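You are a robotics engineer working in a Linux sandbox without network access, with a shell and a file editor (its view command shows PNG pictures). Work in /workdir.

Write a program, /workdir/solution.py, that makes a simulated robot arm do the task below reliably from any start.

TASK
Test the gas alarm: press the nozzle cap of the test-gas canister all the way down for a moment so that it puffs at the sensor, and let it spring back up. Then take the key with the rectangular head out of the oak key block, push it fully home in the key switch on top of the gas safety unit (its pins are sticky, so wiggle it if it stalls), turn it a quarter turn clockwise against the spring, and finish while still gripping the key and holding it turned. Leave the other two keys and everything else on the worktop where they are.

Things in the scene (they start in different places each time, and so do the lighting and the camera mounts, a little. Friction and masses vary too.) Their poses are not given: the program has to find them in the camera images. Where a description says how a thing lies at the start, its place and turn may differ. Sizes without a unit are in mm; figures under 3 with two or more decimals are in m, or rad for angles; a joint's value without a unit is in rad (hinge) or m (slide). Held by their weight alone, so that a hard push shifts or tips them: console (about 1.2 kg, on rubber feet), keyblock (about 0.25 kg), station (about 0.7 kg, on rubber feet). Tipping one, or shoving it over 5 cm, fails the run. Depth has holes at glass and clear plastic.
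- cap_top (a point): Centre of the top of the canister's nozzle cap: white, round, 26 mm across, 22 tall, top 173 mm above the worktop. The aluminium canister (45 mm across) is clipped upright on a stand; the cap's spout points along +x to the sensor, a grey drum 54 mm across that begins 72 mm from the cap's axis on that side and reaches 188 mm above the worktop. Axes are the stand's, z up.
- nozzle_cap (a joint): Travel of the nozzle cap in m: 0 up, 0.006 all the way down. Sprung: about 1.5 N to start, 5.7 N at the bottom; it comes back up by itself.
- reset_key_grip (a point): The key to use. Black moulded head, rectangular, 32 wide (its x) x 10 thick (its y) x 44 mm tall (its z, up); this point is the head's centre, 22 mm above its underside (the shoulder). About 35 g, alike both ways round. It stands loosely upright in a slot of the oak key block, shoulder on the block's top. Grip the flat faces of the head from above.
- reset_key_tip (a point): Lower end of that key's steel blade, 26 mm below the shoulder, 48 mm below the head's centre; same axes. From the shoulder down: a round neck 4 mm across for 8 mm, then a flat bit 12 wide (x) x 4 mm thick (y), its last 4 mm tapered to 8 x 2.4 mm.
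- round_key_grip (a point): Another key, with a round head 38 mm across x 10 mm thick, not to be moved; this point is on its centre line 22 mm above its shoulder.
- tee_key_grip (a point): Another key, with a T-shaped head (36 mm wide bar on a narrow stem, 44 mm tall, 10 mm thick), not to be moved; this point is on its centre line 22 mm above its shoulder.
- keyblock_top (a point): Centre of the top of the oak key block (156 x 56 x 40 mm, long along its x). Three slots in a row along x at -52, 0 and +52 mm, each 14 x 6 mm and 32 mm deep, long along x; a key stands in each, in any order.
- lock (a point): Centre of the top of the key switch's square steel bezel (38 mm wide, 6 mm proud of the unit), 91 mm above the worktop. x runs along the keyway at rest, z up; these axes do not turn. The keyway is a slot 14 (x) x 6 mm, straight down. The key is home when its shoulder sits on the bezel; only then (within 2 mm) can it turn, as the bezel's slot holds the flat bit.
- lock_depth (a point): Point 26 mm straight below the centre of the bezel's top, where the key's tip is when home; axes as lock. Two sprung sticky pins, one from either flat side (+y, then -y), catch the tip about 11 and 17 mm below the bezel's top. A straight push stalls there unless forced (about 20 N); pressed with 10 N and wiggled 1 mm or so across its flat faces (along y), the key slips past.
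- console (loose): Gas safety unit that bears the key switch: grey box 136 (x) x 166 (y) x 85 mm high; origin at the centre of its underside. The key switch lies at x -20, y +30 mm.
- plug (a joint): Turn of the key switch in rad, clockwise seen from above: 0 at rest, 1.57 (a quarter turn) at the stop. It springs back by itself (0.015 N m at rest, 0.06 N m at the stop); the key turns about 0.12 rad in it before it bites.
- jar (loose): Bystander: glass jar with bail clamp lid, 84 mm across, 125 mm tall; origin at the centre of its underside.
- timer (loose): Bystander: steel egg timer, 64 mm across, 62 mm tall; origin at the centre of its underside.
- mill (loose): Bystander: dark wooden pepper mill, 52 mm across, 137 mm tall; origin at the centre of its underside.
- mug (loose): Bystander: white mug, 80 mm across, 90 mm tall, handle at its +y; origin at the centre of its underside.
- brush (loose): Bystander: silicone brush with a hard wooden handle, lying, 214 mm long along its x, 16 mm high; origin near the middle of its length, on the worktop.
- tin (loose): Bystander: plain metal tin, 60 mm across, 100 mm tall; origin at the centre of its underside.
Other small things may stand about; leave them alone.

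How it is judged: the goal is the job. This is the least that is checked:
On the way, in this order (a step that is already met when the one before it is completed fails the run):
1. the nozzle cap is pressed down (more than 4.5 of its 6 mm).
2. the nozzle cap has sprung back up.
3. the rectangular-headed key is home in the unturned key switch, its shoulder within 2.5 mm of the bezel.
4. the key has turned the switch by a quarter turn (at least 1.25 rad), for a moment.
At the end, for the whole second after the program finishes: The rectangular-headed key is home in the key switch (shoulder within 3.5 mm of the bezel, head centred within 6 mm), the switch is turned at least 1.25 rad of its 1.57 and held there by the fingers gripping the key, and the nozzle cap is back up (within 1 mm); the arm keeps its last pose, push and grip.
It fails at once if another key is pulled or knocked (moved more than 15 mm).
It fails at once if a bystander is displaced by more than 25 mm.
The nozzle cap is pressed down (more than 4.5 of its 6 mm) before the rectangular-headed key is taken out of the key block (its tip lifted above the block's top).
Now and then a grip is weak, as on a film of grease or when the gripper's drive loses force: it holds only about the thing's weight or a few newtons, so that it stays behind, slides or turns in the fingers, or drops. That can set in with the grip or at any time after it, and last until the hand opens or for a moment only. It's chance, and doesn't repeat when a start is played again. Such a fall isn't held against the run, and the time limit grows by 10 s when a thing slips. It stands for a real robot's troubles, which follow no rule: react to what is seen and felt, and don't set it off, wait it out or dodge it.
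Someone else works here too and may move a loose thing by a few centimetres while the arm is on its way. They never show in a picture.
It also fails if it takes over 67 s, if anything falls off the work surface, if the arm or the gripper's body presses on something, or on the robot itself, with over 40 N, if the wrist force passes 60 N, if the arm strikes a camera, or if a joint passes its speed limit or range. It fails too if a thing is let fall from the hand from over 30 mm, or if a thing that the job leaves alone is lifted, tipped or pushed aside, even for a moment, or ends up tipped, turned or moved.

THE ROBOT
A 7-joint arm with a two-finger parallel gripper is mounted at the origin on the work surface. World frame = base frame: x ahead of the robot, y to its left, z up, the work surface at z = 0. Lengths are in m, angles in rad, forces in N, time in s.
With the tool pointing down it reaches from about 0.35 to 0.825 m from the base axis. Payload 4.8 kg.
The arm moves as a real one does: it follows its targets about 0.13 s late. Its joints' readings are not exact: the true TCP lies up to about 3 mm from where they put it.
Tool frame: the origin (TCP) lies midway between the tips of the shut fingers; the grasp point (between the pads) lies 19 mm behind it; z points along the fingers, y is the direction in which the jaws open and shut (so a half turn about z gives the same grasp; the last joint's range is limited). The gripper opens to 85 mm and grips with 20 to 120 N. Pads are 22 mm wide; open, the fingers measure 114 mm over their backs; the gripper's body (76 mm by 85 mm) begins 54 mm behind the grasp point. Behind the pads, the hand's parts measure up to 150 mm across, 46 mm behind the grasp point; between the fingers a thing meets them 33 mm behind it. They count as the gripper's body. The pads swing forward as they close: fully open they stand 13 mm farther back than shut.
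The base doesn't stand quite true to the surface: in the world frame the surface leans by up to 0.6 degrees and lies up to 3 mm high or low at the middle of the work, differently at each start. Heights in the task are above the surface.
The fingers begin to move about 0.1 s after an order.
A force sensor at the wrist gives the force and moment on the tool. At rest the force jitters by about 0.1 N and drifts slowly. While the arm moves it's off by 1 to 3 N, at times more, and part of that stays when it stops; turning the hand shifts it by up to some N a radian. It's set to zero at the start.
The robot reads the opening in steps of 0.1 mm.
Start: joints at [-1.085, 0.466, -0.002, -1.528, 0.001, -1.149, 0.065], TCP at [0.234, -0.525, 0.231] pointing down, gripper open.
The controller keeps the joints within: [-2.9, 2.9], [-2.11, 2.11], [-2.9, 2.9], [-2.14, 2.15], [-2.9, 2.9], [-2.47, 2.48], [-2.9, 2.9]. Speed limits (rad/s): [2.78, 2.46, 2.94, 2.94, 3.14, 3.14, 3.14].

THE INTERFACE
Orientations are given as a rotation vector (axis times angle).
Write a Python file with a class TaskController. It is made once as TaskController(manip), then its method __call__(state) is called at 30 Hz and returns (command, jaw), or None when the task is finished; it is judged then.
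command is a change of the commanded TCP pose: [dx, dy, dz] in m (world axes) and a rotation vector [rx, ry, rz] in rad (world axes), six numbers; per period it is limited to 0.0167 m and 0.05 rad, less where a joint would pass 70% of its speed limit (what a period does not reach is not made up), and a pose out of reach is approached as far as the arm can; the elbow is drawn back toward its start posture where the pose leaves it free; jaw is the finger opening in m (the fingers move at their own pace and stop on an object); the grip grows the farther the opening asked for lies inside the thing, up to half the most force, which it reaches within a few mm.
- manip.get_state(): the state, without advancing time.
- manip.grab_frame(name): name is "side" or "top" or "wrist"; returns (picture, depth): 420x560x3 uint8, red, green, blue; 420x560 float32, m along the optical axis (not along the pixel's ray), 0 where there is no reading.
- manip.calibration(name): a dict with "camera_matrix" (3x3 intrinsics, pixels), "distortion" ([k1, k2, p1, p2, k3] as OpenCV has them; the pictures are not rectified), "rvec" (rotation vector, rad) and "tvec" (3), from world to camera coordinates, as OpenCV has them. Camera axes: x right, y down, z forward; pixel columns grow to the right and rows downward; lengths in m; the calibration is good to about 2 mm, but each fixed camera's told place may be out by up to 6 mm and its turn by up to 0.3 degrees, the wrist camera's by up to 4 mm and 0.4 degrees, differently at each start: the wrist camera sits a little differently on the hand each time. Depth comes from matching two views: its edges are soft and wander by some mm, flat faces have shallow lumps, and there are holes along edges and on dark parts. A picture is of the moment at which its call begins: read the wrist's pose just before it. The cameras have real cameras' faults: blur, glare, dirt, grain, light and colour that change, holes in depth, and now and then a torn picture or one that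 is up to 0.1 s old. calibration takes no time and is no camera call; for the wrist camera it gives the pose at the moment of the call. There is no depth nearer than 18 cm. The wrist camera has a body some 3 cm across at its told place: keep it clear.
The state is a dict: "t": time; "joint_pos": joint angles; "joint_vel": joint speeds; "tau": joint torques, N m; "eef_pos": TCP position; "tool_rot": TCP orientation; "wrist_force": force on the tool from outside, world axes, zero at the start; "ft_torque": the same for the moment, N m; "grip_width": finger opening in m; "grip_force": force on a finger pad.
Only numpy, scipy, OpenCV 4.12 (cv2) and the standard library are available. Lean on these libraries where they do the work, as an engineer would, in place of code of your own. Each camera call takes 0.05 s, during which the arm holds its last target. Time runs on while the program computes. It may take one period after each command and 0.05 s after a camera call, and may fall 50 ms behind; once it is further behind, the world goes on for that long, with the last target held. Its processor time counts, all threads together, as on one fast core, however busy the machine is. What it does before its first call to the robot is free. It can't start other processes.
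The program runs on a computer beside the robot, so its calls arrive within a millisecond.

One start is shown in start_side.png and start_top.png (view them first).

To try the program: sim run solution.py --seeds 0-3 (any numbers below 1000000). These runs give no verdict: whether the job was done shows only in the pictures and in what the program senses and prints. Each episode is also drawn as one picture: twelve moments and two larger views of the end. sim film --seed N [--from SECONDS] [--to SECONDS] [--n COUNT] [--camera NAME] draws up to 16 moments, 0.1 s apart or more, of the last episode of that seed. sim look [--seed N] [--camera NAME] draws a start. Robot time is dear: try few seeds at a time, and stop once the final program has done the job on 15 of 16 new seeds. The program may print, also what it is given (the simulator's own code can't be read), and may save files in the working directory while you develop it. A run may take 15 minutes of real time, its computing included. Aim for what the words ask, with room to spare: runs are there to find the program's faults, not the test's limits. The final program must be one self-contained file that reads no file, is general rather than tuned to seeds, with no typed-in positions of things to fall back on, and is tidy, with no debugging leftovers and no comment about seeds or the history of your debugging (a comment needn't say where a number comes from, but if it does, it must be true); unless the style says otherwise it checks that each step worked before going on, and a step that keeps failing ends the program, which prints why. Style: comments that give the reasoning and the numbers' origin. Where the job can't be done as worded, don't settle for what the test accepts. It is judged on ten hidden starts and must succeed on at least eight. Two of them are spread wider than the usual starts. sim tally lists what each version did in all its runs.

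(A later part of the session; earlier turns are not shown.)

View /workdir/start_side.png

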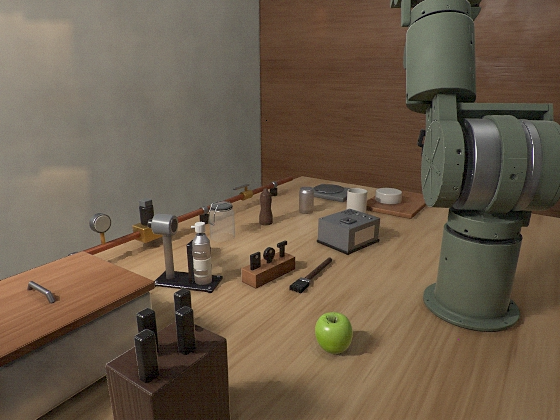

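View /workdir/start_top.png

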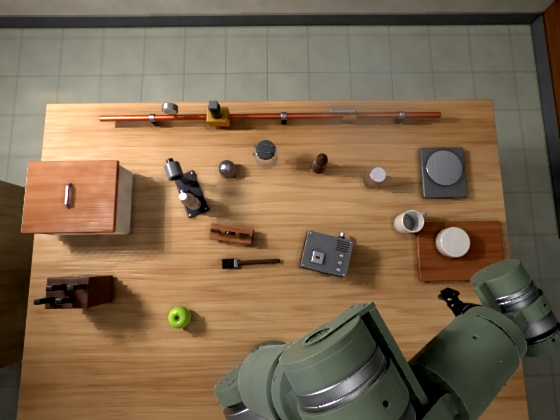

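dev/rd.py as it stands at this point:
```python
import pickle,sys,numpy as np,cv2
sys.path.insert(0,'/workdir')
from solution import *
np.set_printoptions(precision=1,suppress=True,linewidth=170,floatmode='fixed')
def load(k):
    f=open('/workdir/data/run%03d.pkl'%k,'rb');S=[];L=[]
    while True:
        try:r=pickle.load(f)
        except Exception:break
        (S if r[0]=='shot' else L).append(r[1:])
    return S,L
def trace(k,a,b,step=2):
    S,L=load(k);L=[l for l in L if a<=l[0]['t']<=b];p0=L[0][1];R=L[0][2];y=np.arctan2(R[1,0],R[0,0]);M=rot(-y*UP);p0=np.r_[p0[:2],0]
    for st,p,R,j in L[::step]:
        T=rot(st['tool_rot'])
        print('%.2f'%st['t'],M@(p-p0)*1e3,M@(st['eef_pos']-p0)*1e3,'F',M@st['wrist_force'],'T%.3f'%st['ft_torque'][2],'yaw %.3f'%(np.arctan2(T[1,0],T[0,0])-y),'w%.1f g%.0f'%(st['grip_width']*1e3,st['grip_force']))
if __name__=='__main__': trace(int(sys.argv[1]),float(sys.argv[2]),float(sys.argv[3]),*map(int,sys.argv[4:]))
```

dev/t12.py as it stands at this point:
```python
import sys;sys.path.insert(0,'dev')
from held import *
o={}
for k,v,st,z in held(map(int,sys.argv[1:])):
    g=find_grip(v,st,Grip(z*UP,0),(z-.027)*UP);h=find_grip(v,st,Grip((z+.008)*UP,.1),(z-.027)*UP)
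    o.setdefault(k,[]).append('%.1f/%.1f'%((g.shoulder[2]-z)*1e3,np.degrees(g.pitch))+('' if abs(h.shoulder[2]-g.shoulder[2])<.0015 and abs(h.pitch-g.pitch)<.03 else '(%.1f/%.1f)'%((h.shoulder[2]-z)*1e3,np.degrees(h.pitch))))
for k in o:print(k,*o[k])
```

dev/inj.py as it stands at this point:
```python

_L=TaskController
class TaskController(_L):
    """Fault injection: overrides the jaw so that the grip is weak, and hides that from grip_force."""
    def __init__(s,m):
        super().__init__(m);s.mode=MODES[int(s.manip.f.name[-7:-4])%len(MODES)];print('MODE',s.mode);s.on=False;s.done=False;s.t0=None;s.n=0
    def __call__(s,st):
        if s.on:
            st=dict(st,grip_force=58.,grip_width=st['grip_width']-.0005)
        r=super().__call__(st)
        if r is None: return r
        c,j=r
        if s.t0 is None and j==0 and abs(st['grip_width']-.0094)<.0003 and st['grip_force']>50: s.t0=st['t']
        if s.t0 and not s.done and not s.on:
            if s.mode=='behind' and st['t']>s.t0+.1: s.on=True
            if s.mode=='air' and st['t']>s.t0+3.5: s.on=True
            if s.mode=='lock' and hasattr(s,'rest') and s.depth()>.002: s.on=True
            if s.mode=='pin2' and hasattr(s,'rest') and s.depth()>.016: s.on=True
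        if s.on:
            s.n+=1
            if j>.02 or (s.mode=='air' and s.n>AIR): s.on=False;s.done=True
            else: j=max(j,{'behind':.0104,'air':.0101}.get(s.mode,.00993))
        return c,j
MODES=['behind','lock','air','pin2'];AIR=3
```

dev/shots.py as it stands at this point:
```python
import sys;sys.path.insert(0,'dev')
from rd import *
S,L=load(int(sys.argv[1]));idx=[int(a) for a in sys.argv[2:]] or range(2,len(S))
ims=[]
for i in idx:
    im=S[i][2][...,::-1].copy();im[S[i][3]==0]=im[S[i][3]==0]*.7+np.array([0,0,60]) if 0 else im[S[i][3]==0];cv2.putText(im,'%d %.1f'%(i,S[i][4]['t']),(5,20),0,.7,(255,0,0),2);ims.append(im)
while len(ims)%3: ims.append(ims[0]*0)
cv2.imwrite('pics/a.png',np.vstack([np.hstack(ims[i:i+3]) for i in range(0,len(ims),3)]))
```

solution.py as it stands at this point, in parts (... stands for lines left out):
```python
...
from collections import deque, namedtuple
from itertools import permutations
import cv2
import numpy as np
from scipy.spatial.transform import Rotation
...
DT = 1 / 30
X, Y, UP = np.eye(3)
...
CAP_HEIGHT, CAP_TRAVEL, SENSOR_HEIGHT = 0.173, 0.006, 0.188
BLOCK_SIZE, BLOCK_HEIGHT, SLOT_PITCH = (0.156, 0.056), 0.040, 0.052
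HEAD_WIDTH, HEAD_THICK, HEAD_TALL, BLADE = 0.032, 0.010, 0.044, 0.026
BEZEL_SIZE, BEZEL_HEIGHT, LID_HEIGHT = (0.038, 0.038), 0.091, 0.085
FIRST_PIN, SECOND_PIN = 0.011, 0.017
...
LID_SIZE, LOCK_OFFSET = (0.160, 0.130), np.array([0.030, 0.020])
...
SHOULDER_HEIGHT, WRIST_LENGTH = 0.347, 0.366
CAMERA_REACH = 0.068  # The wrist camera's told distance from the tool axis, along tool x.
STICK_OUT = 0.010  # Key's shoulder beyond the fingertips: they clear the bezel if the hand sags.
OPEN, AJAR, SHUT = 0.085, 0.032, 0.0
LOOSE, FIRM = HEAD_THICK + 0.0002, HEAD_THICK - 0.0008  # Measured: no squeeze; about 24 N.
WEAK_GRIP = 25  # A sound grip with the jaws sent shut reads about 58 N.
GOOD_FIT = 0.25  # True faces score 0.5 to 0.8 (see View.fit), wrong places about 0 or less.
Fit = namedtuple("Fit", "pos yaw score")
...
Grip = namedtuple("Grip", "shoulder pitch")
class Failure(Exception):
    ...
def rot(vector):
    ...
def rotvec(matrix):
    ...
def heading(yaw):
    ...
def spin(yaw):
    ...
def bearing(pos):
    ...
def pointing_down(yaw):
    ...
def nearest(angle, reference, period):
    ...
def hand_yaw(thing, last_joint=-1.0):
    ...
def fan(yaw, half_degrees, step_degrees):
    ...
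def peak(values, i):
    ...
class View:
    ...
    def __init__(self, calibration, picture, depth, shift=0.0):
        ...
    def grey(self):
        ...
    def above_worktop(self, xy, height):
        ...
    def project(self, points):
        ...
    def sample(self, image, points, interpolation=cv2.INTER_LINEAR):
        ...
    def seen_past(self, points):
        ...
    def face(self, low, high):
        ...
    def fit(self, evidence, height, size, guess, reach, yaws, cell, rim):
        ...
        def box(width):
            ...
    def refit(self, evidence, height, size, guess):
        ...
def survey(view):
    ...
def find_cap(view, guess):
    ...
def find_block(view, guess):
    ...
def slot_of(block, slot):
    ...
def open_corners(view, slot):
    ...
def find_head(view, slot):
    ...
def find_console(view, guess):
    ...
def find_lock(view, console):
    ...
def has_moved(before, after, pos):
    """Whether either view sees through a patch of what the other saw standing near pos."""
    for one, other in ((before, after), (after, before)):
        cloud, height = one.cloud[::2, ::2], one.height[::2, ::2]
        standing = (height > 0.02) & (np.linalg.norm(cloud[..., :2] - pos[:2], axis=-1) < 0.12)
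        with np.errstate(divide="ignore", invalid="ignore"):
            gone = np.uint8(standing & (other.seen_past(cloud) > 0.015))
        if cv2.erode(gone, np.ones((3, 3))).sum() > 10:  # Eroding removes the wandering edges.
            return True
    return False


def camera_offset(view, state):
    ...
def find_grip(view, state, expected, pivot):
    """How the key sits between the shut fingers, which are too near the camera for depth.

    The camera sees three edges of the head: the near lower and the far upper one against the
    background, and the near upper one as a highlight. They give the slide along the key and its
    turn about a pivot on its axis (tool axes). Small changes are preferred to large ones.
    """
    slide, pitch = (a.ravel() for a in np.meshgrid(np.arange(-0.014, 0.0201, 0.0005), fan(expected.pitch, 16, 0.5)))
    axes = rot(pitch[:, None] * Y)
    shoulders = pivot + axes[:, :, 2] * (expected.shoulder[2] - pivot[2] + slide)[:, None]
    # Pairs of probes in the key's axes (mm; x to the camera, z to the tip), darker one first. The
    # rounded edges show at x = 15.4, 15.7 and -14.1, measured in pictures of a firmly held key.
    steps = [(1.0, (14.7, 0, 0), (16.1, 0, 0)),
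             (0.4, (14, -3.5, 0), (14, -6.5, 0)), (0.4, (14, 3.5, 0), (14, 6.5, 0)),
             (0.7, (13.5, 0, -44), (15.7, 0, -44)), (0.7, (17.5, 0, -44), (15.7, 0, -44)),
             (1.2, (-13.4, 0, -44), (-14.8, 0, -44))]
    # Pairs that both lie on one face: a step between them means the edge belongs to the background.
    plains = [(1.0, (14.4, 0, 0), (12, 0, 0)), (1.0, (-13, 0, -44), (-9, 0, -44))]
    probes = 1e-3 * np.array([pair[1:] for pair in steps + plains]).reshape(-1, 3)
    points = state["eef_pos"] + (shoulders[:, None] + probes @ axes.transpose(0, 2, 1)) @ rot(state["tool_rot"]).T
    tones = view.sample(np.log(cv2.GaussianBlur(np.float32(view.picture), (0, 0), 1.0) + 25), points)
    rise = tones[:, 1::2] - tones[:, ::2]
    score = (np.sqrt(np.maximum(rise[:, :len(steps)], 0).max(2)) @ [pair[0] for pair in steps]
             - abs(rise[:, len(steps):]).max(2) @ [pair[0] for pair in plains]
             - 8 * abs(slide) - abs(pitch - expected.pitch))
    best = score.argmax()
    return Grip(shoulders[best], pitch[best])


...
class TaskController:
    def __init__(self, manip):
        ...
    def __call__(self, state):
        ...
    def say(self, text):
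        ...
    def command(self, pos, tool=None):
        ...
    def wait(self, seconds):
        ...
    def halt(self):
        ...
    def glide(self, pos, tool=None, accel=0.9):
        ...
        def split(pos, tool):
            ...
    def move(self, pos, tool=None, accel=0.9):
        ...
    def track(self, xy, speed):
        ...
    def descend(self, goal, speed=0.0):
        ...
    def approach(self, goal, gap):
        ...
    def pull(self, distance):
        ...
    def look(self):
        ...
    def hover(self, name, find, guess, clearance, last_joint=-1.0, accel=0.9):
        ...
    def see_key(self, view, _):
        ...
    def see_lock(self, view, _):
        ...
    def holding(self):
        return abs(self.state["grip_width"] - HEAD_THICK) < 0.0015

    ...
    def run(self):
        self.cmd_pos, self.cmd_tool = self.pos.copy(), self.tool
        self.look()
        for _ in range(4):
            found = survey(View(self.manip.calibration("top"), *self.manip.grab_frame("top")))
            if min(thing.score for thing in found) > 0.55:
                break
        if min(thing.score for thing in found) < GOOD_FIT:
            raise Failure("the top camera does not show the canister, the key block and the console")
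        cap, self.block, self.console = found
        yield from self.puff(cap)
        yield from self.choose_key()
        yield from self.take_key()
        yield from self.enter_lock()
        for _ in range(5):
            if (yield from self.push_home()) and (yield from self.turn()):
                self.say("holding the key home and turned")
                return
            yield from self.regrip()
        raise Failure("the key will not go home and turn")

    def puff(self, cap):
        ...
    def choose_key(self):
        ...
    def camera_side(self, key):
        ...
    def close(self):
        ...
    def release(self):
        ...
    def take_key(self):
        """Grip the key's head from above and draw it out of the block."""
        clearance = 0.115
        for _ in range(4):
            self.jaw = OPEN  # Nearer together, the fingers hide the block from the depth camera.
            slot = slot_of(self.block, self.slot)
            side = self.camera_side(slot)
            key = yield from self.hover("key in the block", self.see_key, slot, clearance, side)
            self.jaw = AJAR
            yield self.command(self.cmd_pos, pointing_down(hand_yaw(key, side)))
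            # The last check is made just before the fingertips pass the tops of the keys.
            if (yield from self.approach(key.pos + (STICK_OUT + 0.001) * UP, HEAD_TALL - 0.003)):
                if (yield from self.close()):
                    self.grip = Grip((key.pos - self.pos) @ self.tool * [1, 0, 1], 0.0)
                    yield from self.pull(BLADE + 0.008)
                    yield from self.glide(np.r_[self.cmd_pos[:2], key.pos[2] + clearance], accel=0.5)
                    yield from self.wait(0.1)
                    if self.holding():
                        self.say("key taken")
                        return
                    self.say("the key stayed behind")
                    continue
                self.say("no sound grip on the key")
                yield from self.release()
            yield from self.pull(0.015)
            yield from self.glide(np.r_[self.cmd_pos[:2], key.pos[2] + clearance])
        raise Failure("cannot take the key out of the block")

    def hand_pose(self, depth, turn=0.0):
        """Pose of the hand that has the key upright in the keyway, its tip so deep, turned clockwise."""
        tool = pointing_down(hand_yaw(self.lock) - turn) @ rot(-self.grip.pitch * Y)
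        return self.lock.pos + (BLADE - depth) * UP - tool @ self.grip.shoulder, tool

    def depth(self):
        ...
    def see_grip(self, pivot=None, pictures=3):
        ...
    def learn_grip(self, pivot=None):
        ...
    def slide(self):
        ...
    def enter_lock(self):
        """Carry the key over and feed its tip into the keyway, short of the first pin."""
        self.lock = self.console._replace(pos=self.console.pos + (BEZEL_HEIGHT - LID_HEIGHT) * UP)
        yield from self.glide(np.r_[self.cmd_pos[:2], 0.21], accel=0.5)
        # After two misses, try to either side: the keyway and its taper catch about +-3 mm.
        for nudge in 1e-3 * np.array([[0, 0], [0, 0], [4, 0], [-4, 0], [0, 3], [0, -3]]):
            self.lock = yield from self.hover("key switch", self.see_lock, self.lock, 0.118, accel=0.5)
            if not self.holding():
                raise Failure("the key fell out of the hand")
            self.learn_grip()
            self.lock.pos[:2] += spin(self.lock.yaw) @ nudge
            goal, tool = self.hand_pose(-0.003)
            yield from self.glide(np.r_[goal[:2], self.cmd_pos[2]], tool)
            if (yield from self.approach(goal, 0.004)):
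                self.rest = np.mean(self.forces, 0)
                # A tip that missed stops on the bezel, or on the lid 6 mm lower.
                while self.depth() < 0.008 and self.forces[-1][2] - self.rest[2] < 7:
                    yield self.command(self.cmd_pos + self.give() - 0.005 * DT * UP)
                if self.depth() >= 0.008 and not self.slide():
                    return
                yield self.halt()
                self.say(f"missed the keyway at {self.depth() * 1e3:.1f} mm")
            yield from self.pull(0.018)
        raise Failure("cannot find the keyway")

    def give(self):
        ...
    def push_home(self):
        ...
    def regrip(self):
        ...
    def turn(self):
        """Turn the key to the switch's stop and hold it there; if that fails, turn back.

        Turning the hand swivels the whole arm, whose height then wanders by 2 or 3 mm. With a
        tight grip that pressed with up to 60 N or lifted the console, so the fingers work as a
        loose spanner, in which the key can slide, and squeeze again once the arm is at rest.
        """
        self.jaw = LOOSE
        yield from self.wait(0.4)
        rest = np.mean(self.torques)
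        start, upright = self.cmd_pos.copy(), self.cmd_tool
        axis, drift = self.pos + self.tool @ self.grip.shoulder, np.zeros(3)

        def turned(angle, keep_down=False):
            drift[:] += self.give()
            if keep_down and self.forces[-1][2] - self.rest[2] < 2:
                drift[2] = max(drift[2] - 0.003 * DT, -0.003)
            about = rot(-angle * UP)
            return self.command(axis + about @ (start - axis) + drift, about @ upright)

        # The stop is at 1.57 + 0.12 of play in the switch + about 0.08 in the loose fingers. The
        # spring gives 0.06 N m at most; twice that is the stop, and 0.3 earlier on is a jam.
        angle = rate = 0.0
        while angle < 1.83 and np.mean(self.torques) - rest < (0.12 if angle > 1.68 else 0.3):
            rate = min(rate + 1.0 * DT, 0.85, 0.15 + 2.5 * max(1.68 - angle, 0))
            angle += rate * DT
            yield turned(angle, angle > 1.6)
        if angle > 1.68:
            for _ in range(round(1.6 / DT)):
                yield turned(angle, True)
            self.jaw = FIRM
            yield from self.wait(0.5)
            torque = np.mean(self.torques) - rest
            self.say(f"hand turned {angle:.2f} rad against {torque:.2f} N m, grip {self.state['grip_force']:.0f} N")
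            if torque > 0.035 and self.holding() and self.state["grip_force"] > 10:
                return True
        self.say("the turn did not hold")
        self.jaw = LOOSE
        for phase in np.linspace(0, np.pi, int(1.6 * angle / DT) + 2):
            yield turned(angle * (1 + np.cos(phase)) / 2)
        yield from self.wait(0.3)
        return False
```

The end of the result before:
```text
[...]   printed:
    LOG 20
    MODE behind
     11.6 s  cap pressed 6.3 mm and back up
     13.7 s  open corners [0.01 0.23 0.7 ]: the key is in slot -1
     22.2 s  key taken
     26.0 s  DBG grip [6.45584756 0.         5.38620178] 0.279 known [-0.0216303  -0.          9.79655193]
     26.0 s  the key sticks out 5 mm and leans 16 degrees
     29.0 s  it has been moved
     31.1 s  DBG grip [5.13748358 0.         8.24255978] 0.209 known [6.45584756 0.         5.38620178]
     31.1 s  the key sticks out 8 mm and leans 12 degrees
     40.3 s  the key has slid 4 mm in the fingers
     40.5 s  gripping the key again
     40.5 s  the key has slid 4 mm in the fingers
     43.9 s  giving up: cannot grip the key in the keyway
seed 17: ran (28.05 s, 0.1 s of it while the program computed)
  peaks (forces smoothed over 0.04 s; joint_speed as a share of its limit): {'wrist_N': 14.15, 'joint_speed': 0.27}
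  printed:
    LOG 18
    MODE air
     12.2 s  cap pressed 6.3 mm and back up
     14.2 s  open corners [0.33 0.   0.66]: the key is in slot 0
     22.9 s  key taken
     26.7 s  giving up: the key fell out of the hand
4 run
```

```bash
cd /workdir; python3 dev/rd.py 21 19.3 23 3 | cut -c1-6,28-; python3 dev/rd.py 21 35.6 41.6 4|cut -c1-6,28-; python3 dev/rd.py 19 31 36.3 4|cut -c1-6,28-; cp $(ls -t pics/film_*_17.png | head -1) pics/b.png
cat > dev/t15.py <<'E'
import sys,time,glob;sys.path.insert(0,'dev')
from rd import *
for k in map(int,sys.argv[1:]):
    S,L=load(k);d=camera_offset(View(*S[0][1:4]),S[0][4]);S=[s for s in S if s[0]=='wrist'];V=lambda s:View(*s[1:4],rot(s[4]['tool_rot'])@d);o=[]
    for a,b in zip(S,S[1:]):
        dp=a[4]['eef_pos']-b[4]['eef_pos']
        if dp[2]>.03 and np.hypot(*dp[:2])<.012:
            A,B=V(a),V(b);c=[]
            for one,other in ((A,B),(B,A)):
                cloud, height = one.cloud[::2, ::2], one.height[::2, ::2]
                standing = (height > 0.02) & (np.linalg.norm(cloud[..., :2] - b[4]['eef_pos'][:2], axis=-1) < 0.12)
                c.append(int(cv2.erode(np.uint8(standing & (other.seen_past(cloud) > 0.015)),np.ones((3,3))).sum()))
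            o.append('%.0f:%s'%(b[4]['t'],c))
    print(k,*o)
E
python3 dev/t15.py 6 7 8 10 11 12 13 14 15 16 17 18 19 20 21 2>/dev/null
```

View /workdir/pics/b.png

```text
19.30 1  0.2 48.3] F [ 1.5 -1.0 10.7] T-0.012 yaw 0.000 w9.3 g59
19.40 1  0.2 48.3] F [ 0.7 -1.9  6.7] T-0.003 yaw 0.000 w9.3 g59
19.50 1  0.3 48.3] F [ 0.5 -1.5  4.7] T-0.017 yaw 0.000 w9.3 g58
19.60 0  0.4 48.3] F [ 0.3 -0.5 -0.4] T0.003 yaw -0.000 w10.0 g4
19.70 0  0.4 48.3] F [ 0.3 -0.7 -0.3] T-0.006 yaw -0.000 w10.0 g2
19.80 0  0.5 48.3] F [ 0.2 -0.1  0.0] T-0.000 yaw -0.000 w23.3 g0
19.90 0  0.5 48.3] F [ 0.3 -0.2  0.0] T0.003 yaw -0.000 w31.9 g0
20.00 0  0.5 48.3] F [ 0.2 -0.2 -0.1] T-0.008 yaw -0.000 w32.0 g0
20.10 0  0.6 48.3] F [ 0.2 -0.1  0.1] T0.011 yaw -0.000 w32.0 g0
20.20 1  0.8 48.1] F [ 0.2 -0.2 -0.1] T-0.007 yaw -0.000 w18.7 g0
20.30 1  0.8 47.9] F [ 2.6  0.8 18.8] T-0.013 yaw -0.000 w9.3 g60
20.40 1  0.9 48.0] F [ 1.9 -0.3 14.1] T-0.031 yaw 0.000 w9.3 g59
20.50 1  0.9 48.0] F [ 2.2 -1.0 11.7] T-0.024 yaw 0.000 w9.3 g59
20.60 1  0.9 48.0] F [ 2.0 -1.5 10.0] T-0.013 yaw 0.001 w9.3 g58
20.70 1  1.0 47.9] F [-0.0 -1.2 -0.1] T-0.010 yaw 0.001 w9.5 g43
20.80 0  1.1 48.0] F [ 0.4 -0.3 -0.7] T-0.020 yaw -0.000 w10.0 g4
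20.90 2  0.4 49.4] F [-0.2 -1.0 -0.6] T-0.005 yaw -0.000 w10.0 g4
21.00 1  1.2 52.5] F [ 0.6 -0.2 -1.3] T0.011 yaw -0.000 w10.0 g3
21.10 0  1.4 56.2] F [ 0.5 -0.4 -0.7] T0.003 yaw -0.000 w9.0 g63
21.20 1  0.3 59.9] F [ 0.6  0.1 -0.8] T-0.013 yaw -0.000 w9.0 g63
21.30 2 -0.5 62.9] F [ 0.3  0.1 -0.6] T-0.008 yaw -0.000 w9.0 g63
21.40 3 -0.3 65.3] F [ 0.1  0.1 -1.1] T-0.004 yaw -0.000 w9.0 g63
21.50 3 -0.0 67.8] F [-0.3 -0.3 -0.7] T-0.006 yaw -0.000 w9.0 g63
21.60 3  0.1 70.6] F [ 0.7 -0.4 -0.9] T-0.009 yaw -0.000 w9.0 g63
21.70 4 -0.0 73.6] F [-0.1 -0.5 -0.3] T0.012 yaw 0.000 w9.0 g63
21.80 5 -0.0 76.7] F [ 0.3 -0.8 -0.4] T0.002 yaw 0.000 w9.0 g63
21.90 5 -0.0 79.6] F [ 0.3 -0.4 -0.8] T0.007 yaw -0.001 w9.0 g63
22.00 6 -0.3 82.1] F [ 0.1 -0.4 -0.5] T-0.002 yaw -0.001 w9.0 g63
22.10 6  0.4 83.9] F [-0.2 -0.2 -1.1] T-0.010 yaw -0.002 w9.0 g63
22.20  0.7  1.7 88.1] F [ 0.9 -0.1 -1.0] T-0.003 yaw -0.002 w9.0 g63
22.30  0.4  1.8 97.1] F [-0.4  0.4 -1.4] T-0.012 yaw -0.001 w9.0 g63
22.40   0.2   0.7 110.4] F [ 1.0 -0.5  0.1] T0.002 yaw -0.001 w9.0 g63
22.50   0.2  -0.5 125.2] F [ 0.3  0.9 -0.4] T-0.001 yaw -0.000 w9.0 g63
22.60   0.3  -1.4 138.7] F [-0.4 -0.6  0.0] T0.001 yaw -0.000 w9.0 g63
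22.70   0.3  -1.6 148.6] F [-0.1 -0.8  0.1] T-0.019 yaw -0.000 w9.0 g63
22.80   0.2  -1.4 153.9] F [-0.0 -0.8 -0.4] T-0.005 yaw -0.000 w9.0 g63
22.90   0.1  -0.8 154.9] F [ 0.3 -0.2 -0.4] T-0.003 yaw -0.000 w9.0 g63
23.00  -0.0   0.1 154.9] F [ 0.5 -0.5 -0.5] T-0.001 yaw -0.000 w9.0 g63
35.62  -0.3   0.1 106.2] F [ 2.6 -3.9  1.6] T0.032 yaw -0.000 w9.5 g58
35.75  -0.3   0.1 105.9] F [ 2.7 -3.9  2.4] T0.033 yaw -0.000 w9.5 g58
35.88  -0.3   0.1 105.5] F [ 2.8 -3.9  1.9] T0.012 yaw 0.001 w9.5 g58
36.02  -0.3   0.1 105.1] F [ 4.2 -4.3  6.6] T0.017 yaw 0.001 w9.5 g58
36.20  -0.4   0.1 105.0] F [ 3.3 -3.9  9.7] T0.008 yaw 0.001 w9.5 g58
36.33  -0.3   0.2 105.0] F [ 1.1 -1.8  1.2] T-0.003 yaw 0.001 w9.7 g58
36.47  -0.1   0.1 104.9] F [ 0.3 -1.1  0.5] T0.004 yaw -0.000 w9.7 g58
36.60  -0.0   0.0 104.9] F [ 0.1 -1.4  0.4] T-0.003 yaw -0.000 w9.7 g58
36.73  -0.4   0.7 105.0] F [ 2.7 -5.7 -0.2] T0.040 yaw -0.011 w9.7 g58
36.87  -0.4   1.8 105.4] F [-0.3 -5.1 -2.9] T0.045 yaw -0.040 w9.7 g58
37.00   0.8   3.4 105.2] F [-1.5 -4.3 -0.4] T0.042 yaw -0.083 w9.7 g58
37.13   1.0   3.2 105.1] F [-1.9 -3.7  1.4] T0.049 yaw -0.144 w9.7 g58
37.27   1.1   3.2 104.9] F [-0.6 -3.5  3.5] T0.043 yaw -0.223 w9.7 g58
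37.40   1.2   3.3 104.9] F [-0.6 -4.0  2.4] T0.047 yaw -0.321 w9.7 g58
37.53   1.2   3.3 104.9] F [-0.5 -3.3  4.3] T0.067 yaw -0.430 w9.7 g58
37.67   1.2   3.3 104.9] F [ 0.5 -4.2  4.9] T0.060 yaw -0.543 w9.7 g58
37.80   1.2   3.3 104.9] F [-0.3 -4.1  4.9] T0.073 yaw -0.656 w9.7 g58
37.93   1.2   3.4 104.8] F [-1.5 -3.8  4.7] T0.079 yaw -0.769 w9.7 g58
38.07   1.3   3.5 104.8] F [-0.6 -3.6  3.6] T0.066 yaw -0.883 w9.7 g58
38.20   1.3   3.6 104.8] F [-0.9 -3.7  4.2] T0.071 yaw -0.996 w9.7 g58
38.33   1.3   3.7 104.8] F [-0.9 -2.4  4.2] T0.076 yaw -1.110 w9.7 g58
38.47   1.4   3.7 104.8] F [-0.5 -3.2  3.0] T0.075 yaw -1.223 w9.7 g58
38.60   1.5   3.8 104.8] F [ 0.2 -2.4  3.2] T0.080 yaw -1.336 w9.7 g58
38.73   1.5   3.9 104.7] F [ 0.2 -3.3  5.2] T0.073 yaw -1.445 w9.7 g58
38.87   1.6   3.9 104.6] F [ 1.0 -2.6  8.0] T0.087 yaw -1.530 w9.7 g58
39.00   1.8   3.8 104.6] F [-1.3 -0.1  3.9] T0.087 yaw -1.591 w9.7 g58
39.13   2.0   4.0 104.6] F [-1.8 -1.5  3.3] T0.069 yaw -1.636 w9.7 g58
39.27   2.7   3.4 104.0] F [-5.1  2.3 11.4] T0.115 yaw -1.669 w9.7 g58
39.40   2.8   3.0 103.1] F [-5.9  1.0 13.9] T0.138 yaw -1.694 w9.7 g58
39.53   2.4   2.3 102.9] F [-2.9  4.5  6.6] T0.079 yaw -1.705 w9.7 g58
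39.67   2.1   0.5 103.5] F [-1.3  2.2 -2.8] T0.047 yaw -1.706 w9.7 g58
39.80   1.6  -0.9 104.8] F [ 0.1  1.0 -2.9] T0.053 yaw -1.703 w9.7 g58
39.93   1.4  -0.4 105.2] F [ 2.3 -1.7 -2.6] T0.038 yaw -1.703 w9.7 g58
40.07   1.1  -0.2 105.2] F [ 4.1 -2.8  0.8] T0.031 yaw -1.703 w9.7 g58
40.20   0.8   0.1 104.7] F [ 4.7 -1.9  2.5] T0.023 yaw -1.702 w9.7 g58
40.33   0.9   0.3 104.2] F [ 5.0 -2.5  3.9] T0.023 yaw -1.702 w9.7 g58
40.47   0.9   0.2 104.3] F [ 4.5 -2.2  2.3] T0.029 yaw -1.702 w9.7 g58
40.60   0.9   0.2 104.3] F [ 4.6 -2.6  2.3] T0.019 yaw -1.702 w9.7 g58
40.73   0.9   0.2 104.3] F [ 4.5 -2.7  1.7] T0.019 yaw -1.702 w9.7 g58
40.87   0.9   0.2 104.2] F [ 4.5 -2.6  3.4] T0.017 yaw -1.702 w9.7 g58
41.00   0.9   0.2 104.2] F [ 4.4 -2.5  3.3] T0.023 yaw -1.702 w9.7 g58
41.13   1.0   0.2 104.2] F [ 5.1 -2.9  4.1] T0.018 yaw -1.702 w9.6 g58
41.27   1.0   0.1 104.2] F [ 5.0 -2.9  3.5] T0.019 yaw -1.702 w9.6 g58
41.40   1.0   0.1 104.2] F [ 5.2 -3.0  3.6] T0.007 yaw -1.702 w9.6 g58
41.53   1.0   0.1 104.2] F [ 5.0 -2.9  3.5] T0.019 yaw -1.702 w9.6 g58
31.02   0.0   0.0 118.8] F [-0.5  0.3 -0.2] T0.008 yaw -0.000 w9.3 g58
31.15   0.0   0.0 118.1] F [-0.3  0.5 -0.2] T0.019 yaw -0.000 w9.3 g58
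31.28   0.0   0.0 117.5] F [-0.2  0.3 -0.0] T0.008 yaw -0.000 w9.3 g58
31.42   0.0   0.0 116.8] F [-0.7  0.6 -0.1] T0.016 yaw -0.000 w9.3 g58
31.55   0.0   0.0 116.1] F [-0.5  0.3  0.2] T0.012 yaw -0.000 w9.3 g58
31.68   0.0   0.0 115.5] F [-0.6  0.4 -0.3] T0.008 yaw -0.000 w9.3 g58
31.82   0.0   0.0 114.8] F [-0.2  0.3  0.1] T0.018 yaw -0.000 w9.3 g58
31.95   0.0   0.0 114.1] F [-0.5  0.3 -0.0] T0.023 yaw -0.000 w9.3 g58
32.13   0.0   0.0 113.3] F [-0.2  0.2 -0.0] T0.013 yaw -0.000 w9.3 g58
32.27  -0.0  -0.0 112.7] F [-0.5  0.1  0.0] T0.012 yaw -0.000 w9.3 g58
32.40  -0.0  -0.0 112.0] F [-0.5 -0.0  0.5] T0.019 yaw -0.000 w9.3 g58
32.53  -0.0  -0.2 111.3] F [-0.4 -0.9  2.1] T0.011 yaw -0.000 w9.3 g59
32.67  -0.0  -0.5 110.7] F [-0.7 -2.7  2.8] T0.003 yaw -0.000 w9.3 g59
32.80  -0.0  -0.7 110.1] F [-0.5 -4.3  2.6] T0.006 yaw 0.000 w9.3 g59
32.98   0.0  -0.3 109.0] F [-0.3 -4.6  2.1] T-0.009 yaw -0.000 w9.3 g59
33.12   0.1  -0.2 108.3] F [-0.7 -4.6  2.0] T-0.006 yaw -0.000 w9.3 g59
33.25   0.1  -0.3 107.7] F [-0.3 -4.7  1.7] T0.001 yaw -0.000 w9.3 g59
33.38   0.1  -0.4 106.9] F [-0.5 -4.9  1.6] T0.010 yaw -0.000 w9.3 g59
33.52   0.1  -0.5 106.1] F [-0.5 -4.8  1.7] T0.010 yaw -0.000 w9.3 g59
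33.65   0.1  -0.4 105.3] F [-0.8 -4.0  2.7] T0.015 yaw -0.000 w8.8 g58
33.83   0.1  -0.2 104.4] F [-0.6 -1.7  4.2] T0.027 yaw -0.000 w9.5 g58
33.97   0.1   0.2 103.9] F [-0.9 -0.8  3.4] T0.022 yaw -0.000 w9.5 g58
34.10   0.2   0.3 103.5] F [-1.1 -3.2  3.0] T0.008 yaw -0.000 w9.5 g58
34.23   0.2  -0.3 102.9] F [-0.8  4.0  2.4] T0.023 yaw -0.000 w9.5 g58
34.37   0.3  -0.3 101.5] F [-0.4  3.2  2.0] T0.026 yaw -0.000 w9.5 g58
34.50 .2  -0.1 101.0] F [-0.4  1.6  1.4] T0.019 yaw -0.000 w9.5 g58
34.63 .2  -0.3 100.7] F [-0.7  3.6  2.1] T0.023 yaw -0.000 w9.5 g58
34.82 .2  -0.5 100.0] F [-0.5  4.5  1.3] T0.030 yaw -0.000 w9.5 g58
34.95 2 -0.3 99.4] F [-0.3  3.1  1.0] T0.031 yaw -0.000 w9.5 g58
35.08 2 -0.2 99.0] F [-0.5  2.8  0.7] T0.034 yaw 0.000 w9.5 g58
35.22 1 -0.3 98.7] F [-0.5  3.6  0.9] T0.023 yaw 0.000 w9.5 g58
35.35 1 -0.4 98.4] F [-0.6  4.3  1.1] T0.026 yaw -0.000 w9.5 g58
35.48 1 -0.5 98.1] F [-0.1  4.7  0.4] T0.016 yaw -0.000 w9.5 g58
35.67 1 -0.2 97.3] F [-0.6  2.2  0.7] T0.024 yaw 0.000 w9.5 g58
35.80 1 -0.2 97.1] F [-0.3  2.5  0.8] T0.011 yaw 0.000 w9.5 g58
35.93 1 -0.3 96.8] F [-0.5  3.4  0.6] T0.034 yaw -0.000 w9.5 g58
36.07 0 -0.4 96.4] F [0.1 4.0 0.6] T0.019 yaw -0.000 w9.5 g58
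36.20 1 -0.5 96.1] F [1.0 6.2 9.3] T0.011 yaw -0.000 w9.5 g58
6 7:[0, 0] 17:[0, 0] 28:[0, 0]
7 6:[0, 0] 17:[0, 0] 29:[0, 0]
8 8:[0, 0] 19:[0, 0] 36:[0, 0]
10 7:[0, 0] 19:[0, 0] 30:[0, 0]
11 7:[0, 0] 19:[0, 997] 23:[0, 0] 34:[0, 0]
12 8:[0, 0] 19:[0, 0] 26:[0, 0] 38:[458, 235] 43:[0, 0]
13 6:[0, 0] 17:[0, 0] 24:[0, 0] 36:[0, 0]
14 7:[0, 0] 17:[0, 0] 29:[0, 0]
15 8:[0, 0] 20:[0, 0] 31:[0, 0]
16 6:[0, 0] 17:[0, 0] 28:[0, 0]
17 7:[0, 0] 19:[0, 0] 30:[0, 0]
18 7:[0, 0] 18:[0, 0]
19 7:[0, 0] 18:[0, 0] 29:[0, 0]
20 7:[0, 1] 18:[0, 0] 29:[0, 17] 34:[0, 3]
21 7:[0, 0] 17:[0, 0] 29:[0, 0]
```

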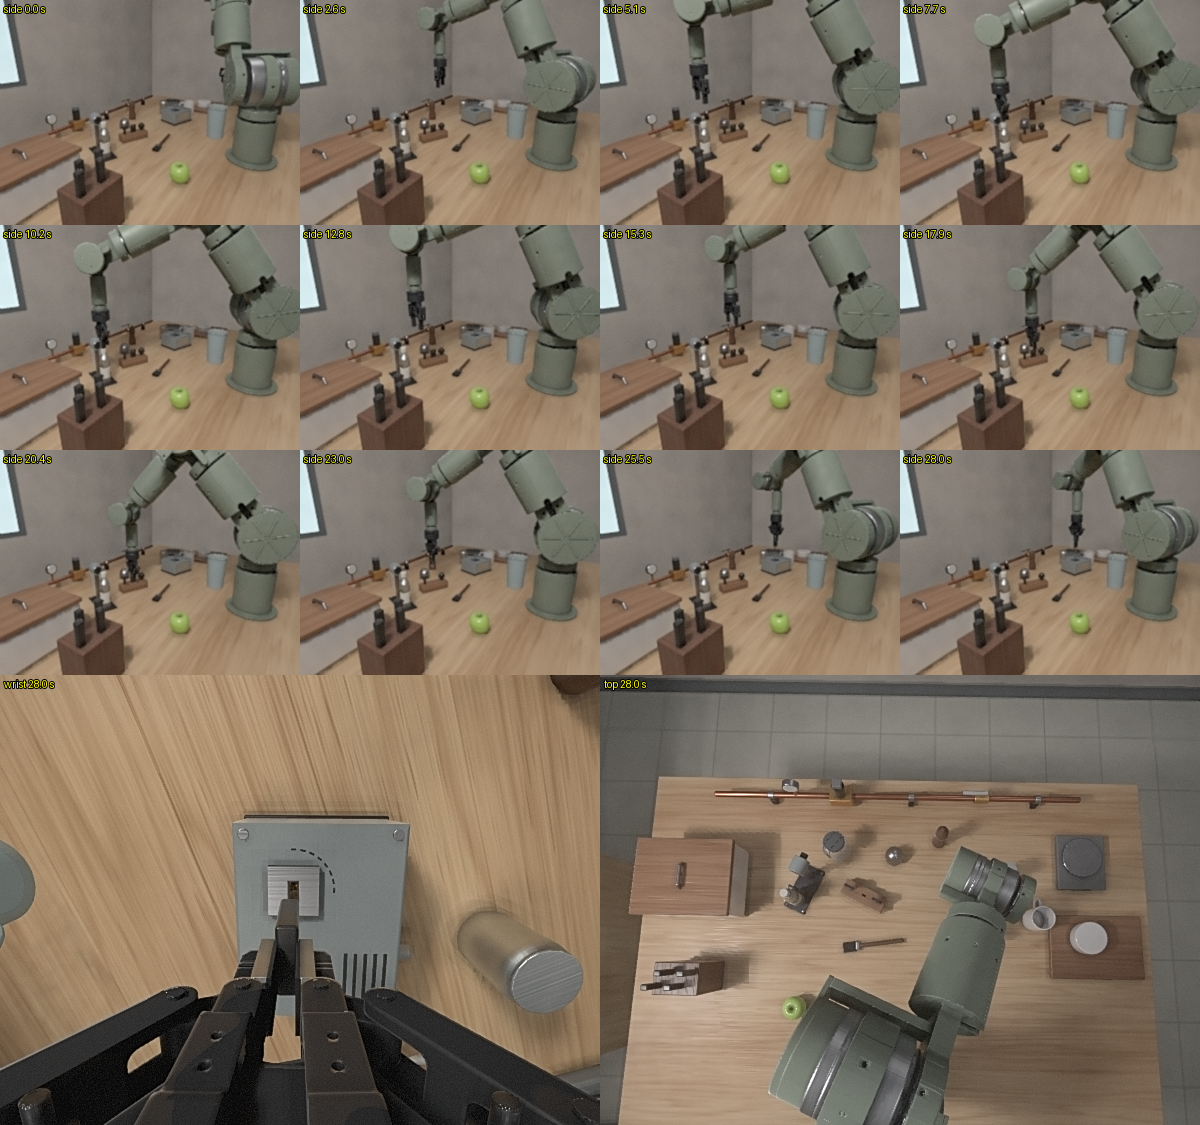

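```bash
cd /workdir; python3 dev/rd.py 18 22.6 24 2 | cut -c1-6,60-; python3 - <<'E'
s=open('solution.py').read()
s=s.replace("np.arange(-0.014, 0.0201, 0.0005), fan(expected.pitch, 16, 0.5)))\n    axes = rot(pitch[:, None] * Y)\n    shoulders = pivot + axes[:, :, 2] * (expected.shoulder[2] - pivot[2] + slide)[:, None]",
"np.arange(-0.006, HEAD_TALL, 0.0005), fan(expected.pitch, 16, 1)))\n    axes = rot(pitch[:, None] * Y)\n    shoulders = pivot + axes[:, :, 2] * ((stick_out - pivot[2]) / np.cos(pitch))[:, None]")
s=s.replace("    slide, pitch = (a.ravel() for a in np.meshgrid(","    stick_out, pitch = (a.ravel() for a in np.meshgrid(\n        ")
s=s.replace("- 8 * abs(slide) -","- 8 * abs(stick_out - expected.shoulder[2]) -")
s=s.replace("""        return abs(self.state["grip_width"] - HEAD_THICK) < 0.0015
""",'''        """Whether the head is between the fingers; held by its very end, it tilts the pads and reads thinner."""
        return HEAD_THICK / 3 < self.state["grip_width"] < HEAD_THICK + 0.0015
''')
s=s.replace(".sum() > 10:  # Eroding removes the wandering edges.",".sum() > 50:  # Eroding removes wandering edges; a 2 cm shift gives hundreds.")
a=s.index("            if (yield from self.approach(key.pos +");b=s.index("    def hand_pose")
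s=s[:a]+'''            goal = key.pos + (STICK_OUT + 0.001) * UP  # The arm coasts the last millimetre.
            if (yield from self.approach(goal, HEAD_TALL - 0.003)) and (yield from self.draw(key, goal)):
                yield from self.glide(np.r_[self.cmd_pos[:2], key.pos[2] + clearance], accel=0.5)
                if self.holding():
                    self.say("key taken")
                    return
                self.say("the key stayed behind")
            else:
                yield from self.release()
                yield from self.pull(0.015)
                yield from self.glide(np.r_[self.cmd_pos[:2], key.pos[2] + clearance])
        raise Failure("cannot take the key out of the block")

    def draw(self, key, goal):
        """Grip the key and pull it out. If the grip fails while it is deep in its slot, leave it there and retry."""
        tool = self.cmd_tool
        for _ in range(3):
            if not (yield from self.close()):
                break
            self.grip = Grip((key.pos - self.pos) @ self.tool * [1, 0, 1], 0.0)
            for command in self.pull(BLADE + 0.008):
                yield command
                if self.state["grip_force"] < WEAK_GRIP and self.pos[2] - goal[2] < 0.012:
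                    break
            else:
                return True
            self.say("the grip went weak")
            yield self.command(np.r_[goal[:2], self.cmd_pos[2]], tool)
            yield from self.release()
            yield from self.descend(goal)
        return False

'''+s[b:]
s=s.replace("""            if (yield from self.push_home()) and (yield from self.turn()):
""","""            # A key that has slid far out of the hand is gripped afresh before it is turned.
            if (yield from self.push_home()) and self.grip.shoulder[2] < 0.018 and (yield from self.turn()):
""")
s=s.replace("np.r_[self.cmd_pos[:2], 0.21], accel=0.5)","np.r_[self.cmd_pos[:2], 0.22], accel=0.5)  # The tip clears the 137 mm pepper mill.")
a=s.index("        # The stop is at 1.57");b=s.index('        self.say("the turn did not hold")')
s=s[:a]+'''        # The stop is at 1.57 + 0.12 of play in the switch + about 0.08 in the loose fingers. Spring
        # and friction give up to 0.13 N m, so 0.15 near the end is the stop and 0.3 before it a jam.
        angle, rate, felt = 0.0, 0.0, []
        while angle < 1.84 and np.mean(self.torques) - rest < (0.15 if angle > 1.74 else 0.3):
            rate = min(rate + 1.0 * DT, 0.85, 0.17 + 2.5 * max(1.72 - angle, 0))
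            angle += rate * DT
            felt.append(self.torques[-1] - rest)
            yield turned(angle, angle > 1.6)
        if angle > 1.65:
            for _ in range(round(1.5 / DT)):  # The elbow swings back for about this long.
                yield turned(angle, True)
            self.jaw = FIRM
            yield from self.wait(0.5)
            spring = np.median(felt)
            self.say(f"hand turned {angle:.2f} rad against {spring:.2f} N m, grip {self.state['grip_force']:.0f} N")
            if spring > 0.02 and self.holding() and self.state["grip_force"] > 10:
                return True
'''+s[b:]
open('solution.py','w').write(s)
s=open('dev/inj.py').read()
s=s.replace("s.depth()>.002","s.depth()>.009").replace(".00993",".01004").replace("if j>.02 or","if j>.02 or (s.mode=='behind' and s.n>60) or").replace("grip_width=st['grip_width']-.0005","grip_width=st['grip_width']")
open('dev/inj.py','w').write(s)
E
python3 dev/t12.py 2 3 4 5 6 7 8 10 11 12 13 14 15 16 17 21
cat > dev/t16.py <<'E'
import sys;sys.path.insert(0,'dev')
from rd import *
S,L=load(18);d=camera_offset(View(*S[0][1:4]),S[0][4])
for s in S[-2:]:
    g=find_grip(View(*s[1:4],rot(s[4]['tool_rot'])@d),s[4],Grip(.01*UP,0),-.017*UP);print(g.shoulder*1e3,np.degrees(g.pitch),s[4]['grip_width'])
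cv2.imwrite('pics/a.png',cv2.resize(s[2][170:400,170:390,::-1],None,fx=3,fy=3))
E
python3 dev/t16.py
```

View /workdir/pics/a.png

```text
22.62 -0.7] T0.006 yaw 0.000 w9.3 g58
22.68 -0.1] T-0.007 yaw -0.000 w9.3 g58
22.75  0.0] T-0.014 yaw -0.001 w9.3 g58
22.82  0.3] T-0.015 yaw -0.000 w9.3 g58
22.88 -0.3] T-0.027 yaw 0.000 w9.3 g58
22.95 -0.3] T-0.034 yaw 0.000 w9.3 g58
23.02 -0.3] T-0.005 yaw 0.000 w9.3 g58
23.08 -1.2] T-0.019 yaw -0.000 w9.3 g58
23.15 -0.9] T-0.004 yaw -0.000 w9.3 g58
23.22  0.1] T-0.006 yaw -0.000 w9.3 g58
23.28 -1.2] T-0.015 yaw -0.000 w9.3 g58
23.35 -0.6] T-0.016 yaw 0.000 w9.3 g58
23.42  0.6] T-0.006 yaw -0.000 w9.3 g58
23.48 -0.7] T-0.011 yaw 0.000 w9.3 g58
23.55 -0.5] T-0.013 yaw -0.000 w9.3 g58
23.62  0.3] T-0.015 yaw 0.000 w9.3 g58
23.68 -0.6] T-0.028 yaw 0.000 w9.3 g58
23.75 -0.8] T-0.008 yaw -0.001 w9.3 g58
23.82  0.2] T-0.018 yaw 0.001 w8.8 g58
23.88 -0.1] T-0.015 yaw 0.004 w8.8 g58
23.95 -0.5] T-0.012 yaw 0.007 w10.1 g0
2 0.0/0.0 0.0/0.0 0.0/0.0 -1.0/-5.0(-1.0/-3.3)
3 1.0/0.0 1.0/0.0 1.5/1.0 1.5/0.0
4 -0.5/-1.0 -0.5/-1.0
5 0.5/-1.0 0.5/-1.0 1.0/0.0 -0.5/-1.0
6 0.5/0.0 0.0/0.0 -0.5/-2.0 0.5/0.0 0.5/0.0 0.0/0.0 0.5/0.0 0.5/0.0 0.5/1.0
7 -1.5/-1.0 -1.5/-1.0 -1.0/0.0 -1.0/0.0 -1.5/-1.0 -1.0/0.0 -1.5/-1.0 -1.0/0.0 -1.0/0.0
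8 -0.5/-1.0 -2.0/-1.0 -0.5/-1.0 -1.5/-1.0 0.5/2.0 -0.5/-1.0 -0.5/-1.0 -0.5/-1.0 -0.5/-1.0 -0.5/-1.0
10 0.0/-1.0 -0.5/-2.0 0.0/-1.0(4.0/4.7) 0.0/-1.0 0.0/-1.0 0.0/-1.0 0.5/0.0 0.0/0.0 0.0/0.0
11 -1.0/-1.0 -0.5/0.0 -0.5/0.0 -0.5/-1.0 -0.5/0.0 -0.5/0.0 -0.5/0.0 -0.5/0.0 -0.5/0.0
12 -1.5/0.0 -1.5/0.0 -1.5/0.0 -1.5/0.0 -2.0/-1.0 -1.5/0.0 -1.5/0.0 -1.5/0.0 -1.5/0.0 -2.0/-1.0 -1.5/0.0 -1.5/0.0
13 0.0/-1.0 0.0/0.0 0.5/9.0 0.5/-1.0 0.5/-1.0 0.5/-1.0 0.5/-1.0 0.5/0.0 0.5/0.0
14 -1.5/-1.0 -1.5/-1.0 -1.5/-1.0 -1.0/0.0 -1.5/-1.0 -1.5/-1.0 -1.5/-1.0 -1.5/-1.0 -1.5/0.0 -3.0/4.0 0.5/0.0 0.0/0.0
15 -1.0/-1.0 -1.0/-1.0 -1.0/-1.0(3.0/4.7) -1.0/-1.0 -1.0/-1.0 -1.0/-1.0 -1.0/-1.0 -1.0/-1.0 -1.0/-1.0
16 0.5/-1.0 0.5/-1.0(1.0/0.7) 0.5/0.0 0.5/-1.0 0.5/0.0 0.5/-1.0 0.5/0.0 1.0/0.0 1.0/0.0
17 -4.0/-2.0 -3.5/-1.0 -1.5/7.0 -3.5/-1.0 -3.5/-1.0 -3.5/-1.0 -3.5/-1.0 -3.5/-1.0 -3.5/-1.0
21 4.0/-1.0 4.0/2.0 3.5/11.0 4.0/1.0 4.0/1.0 4.0/1.0 4.0/1.0 4.0/3.0 4.0/2.0 3.0/1.0 2.0/0.0 2.0/0.0
[ 1.0  0.0 38.5] 1.0 0.007696
[-3.0  0.0 40.5] -3.0000000000000004 0.007696
```

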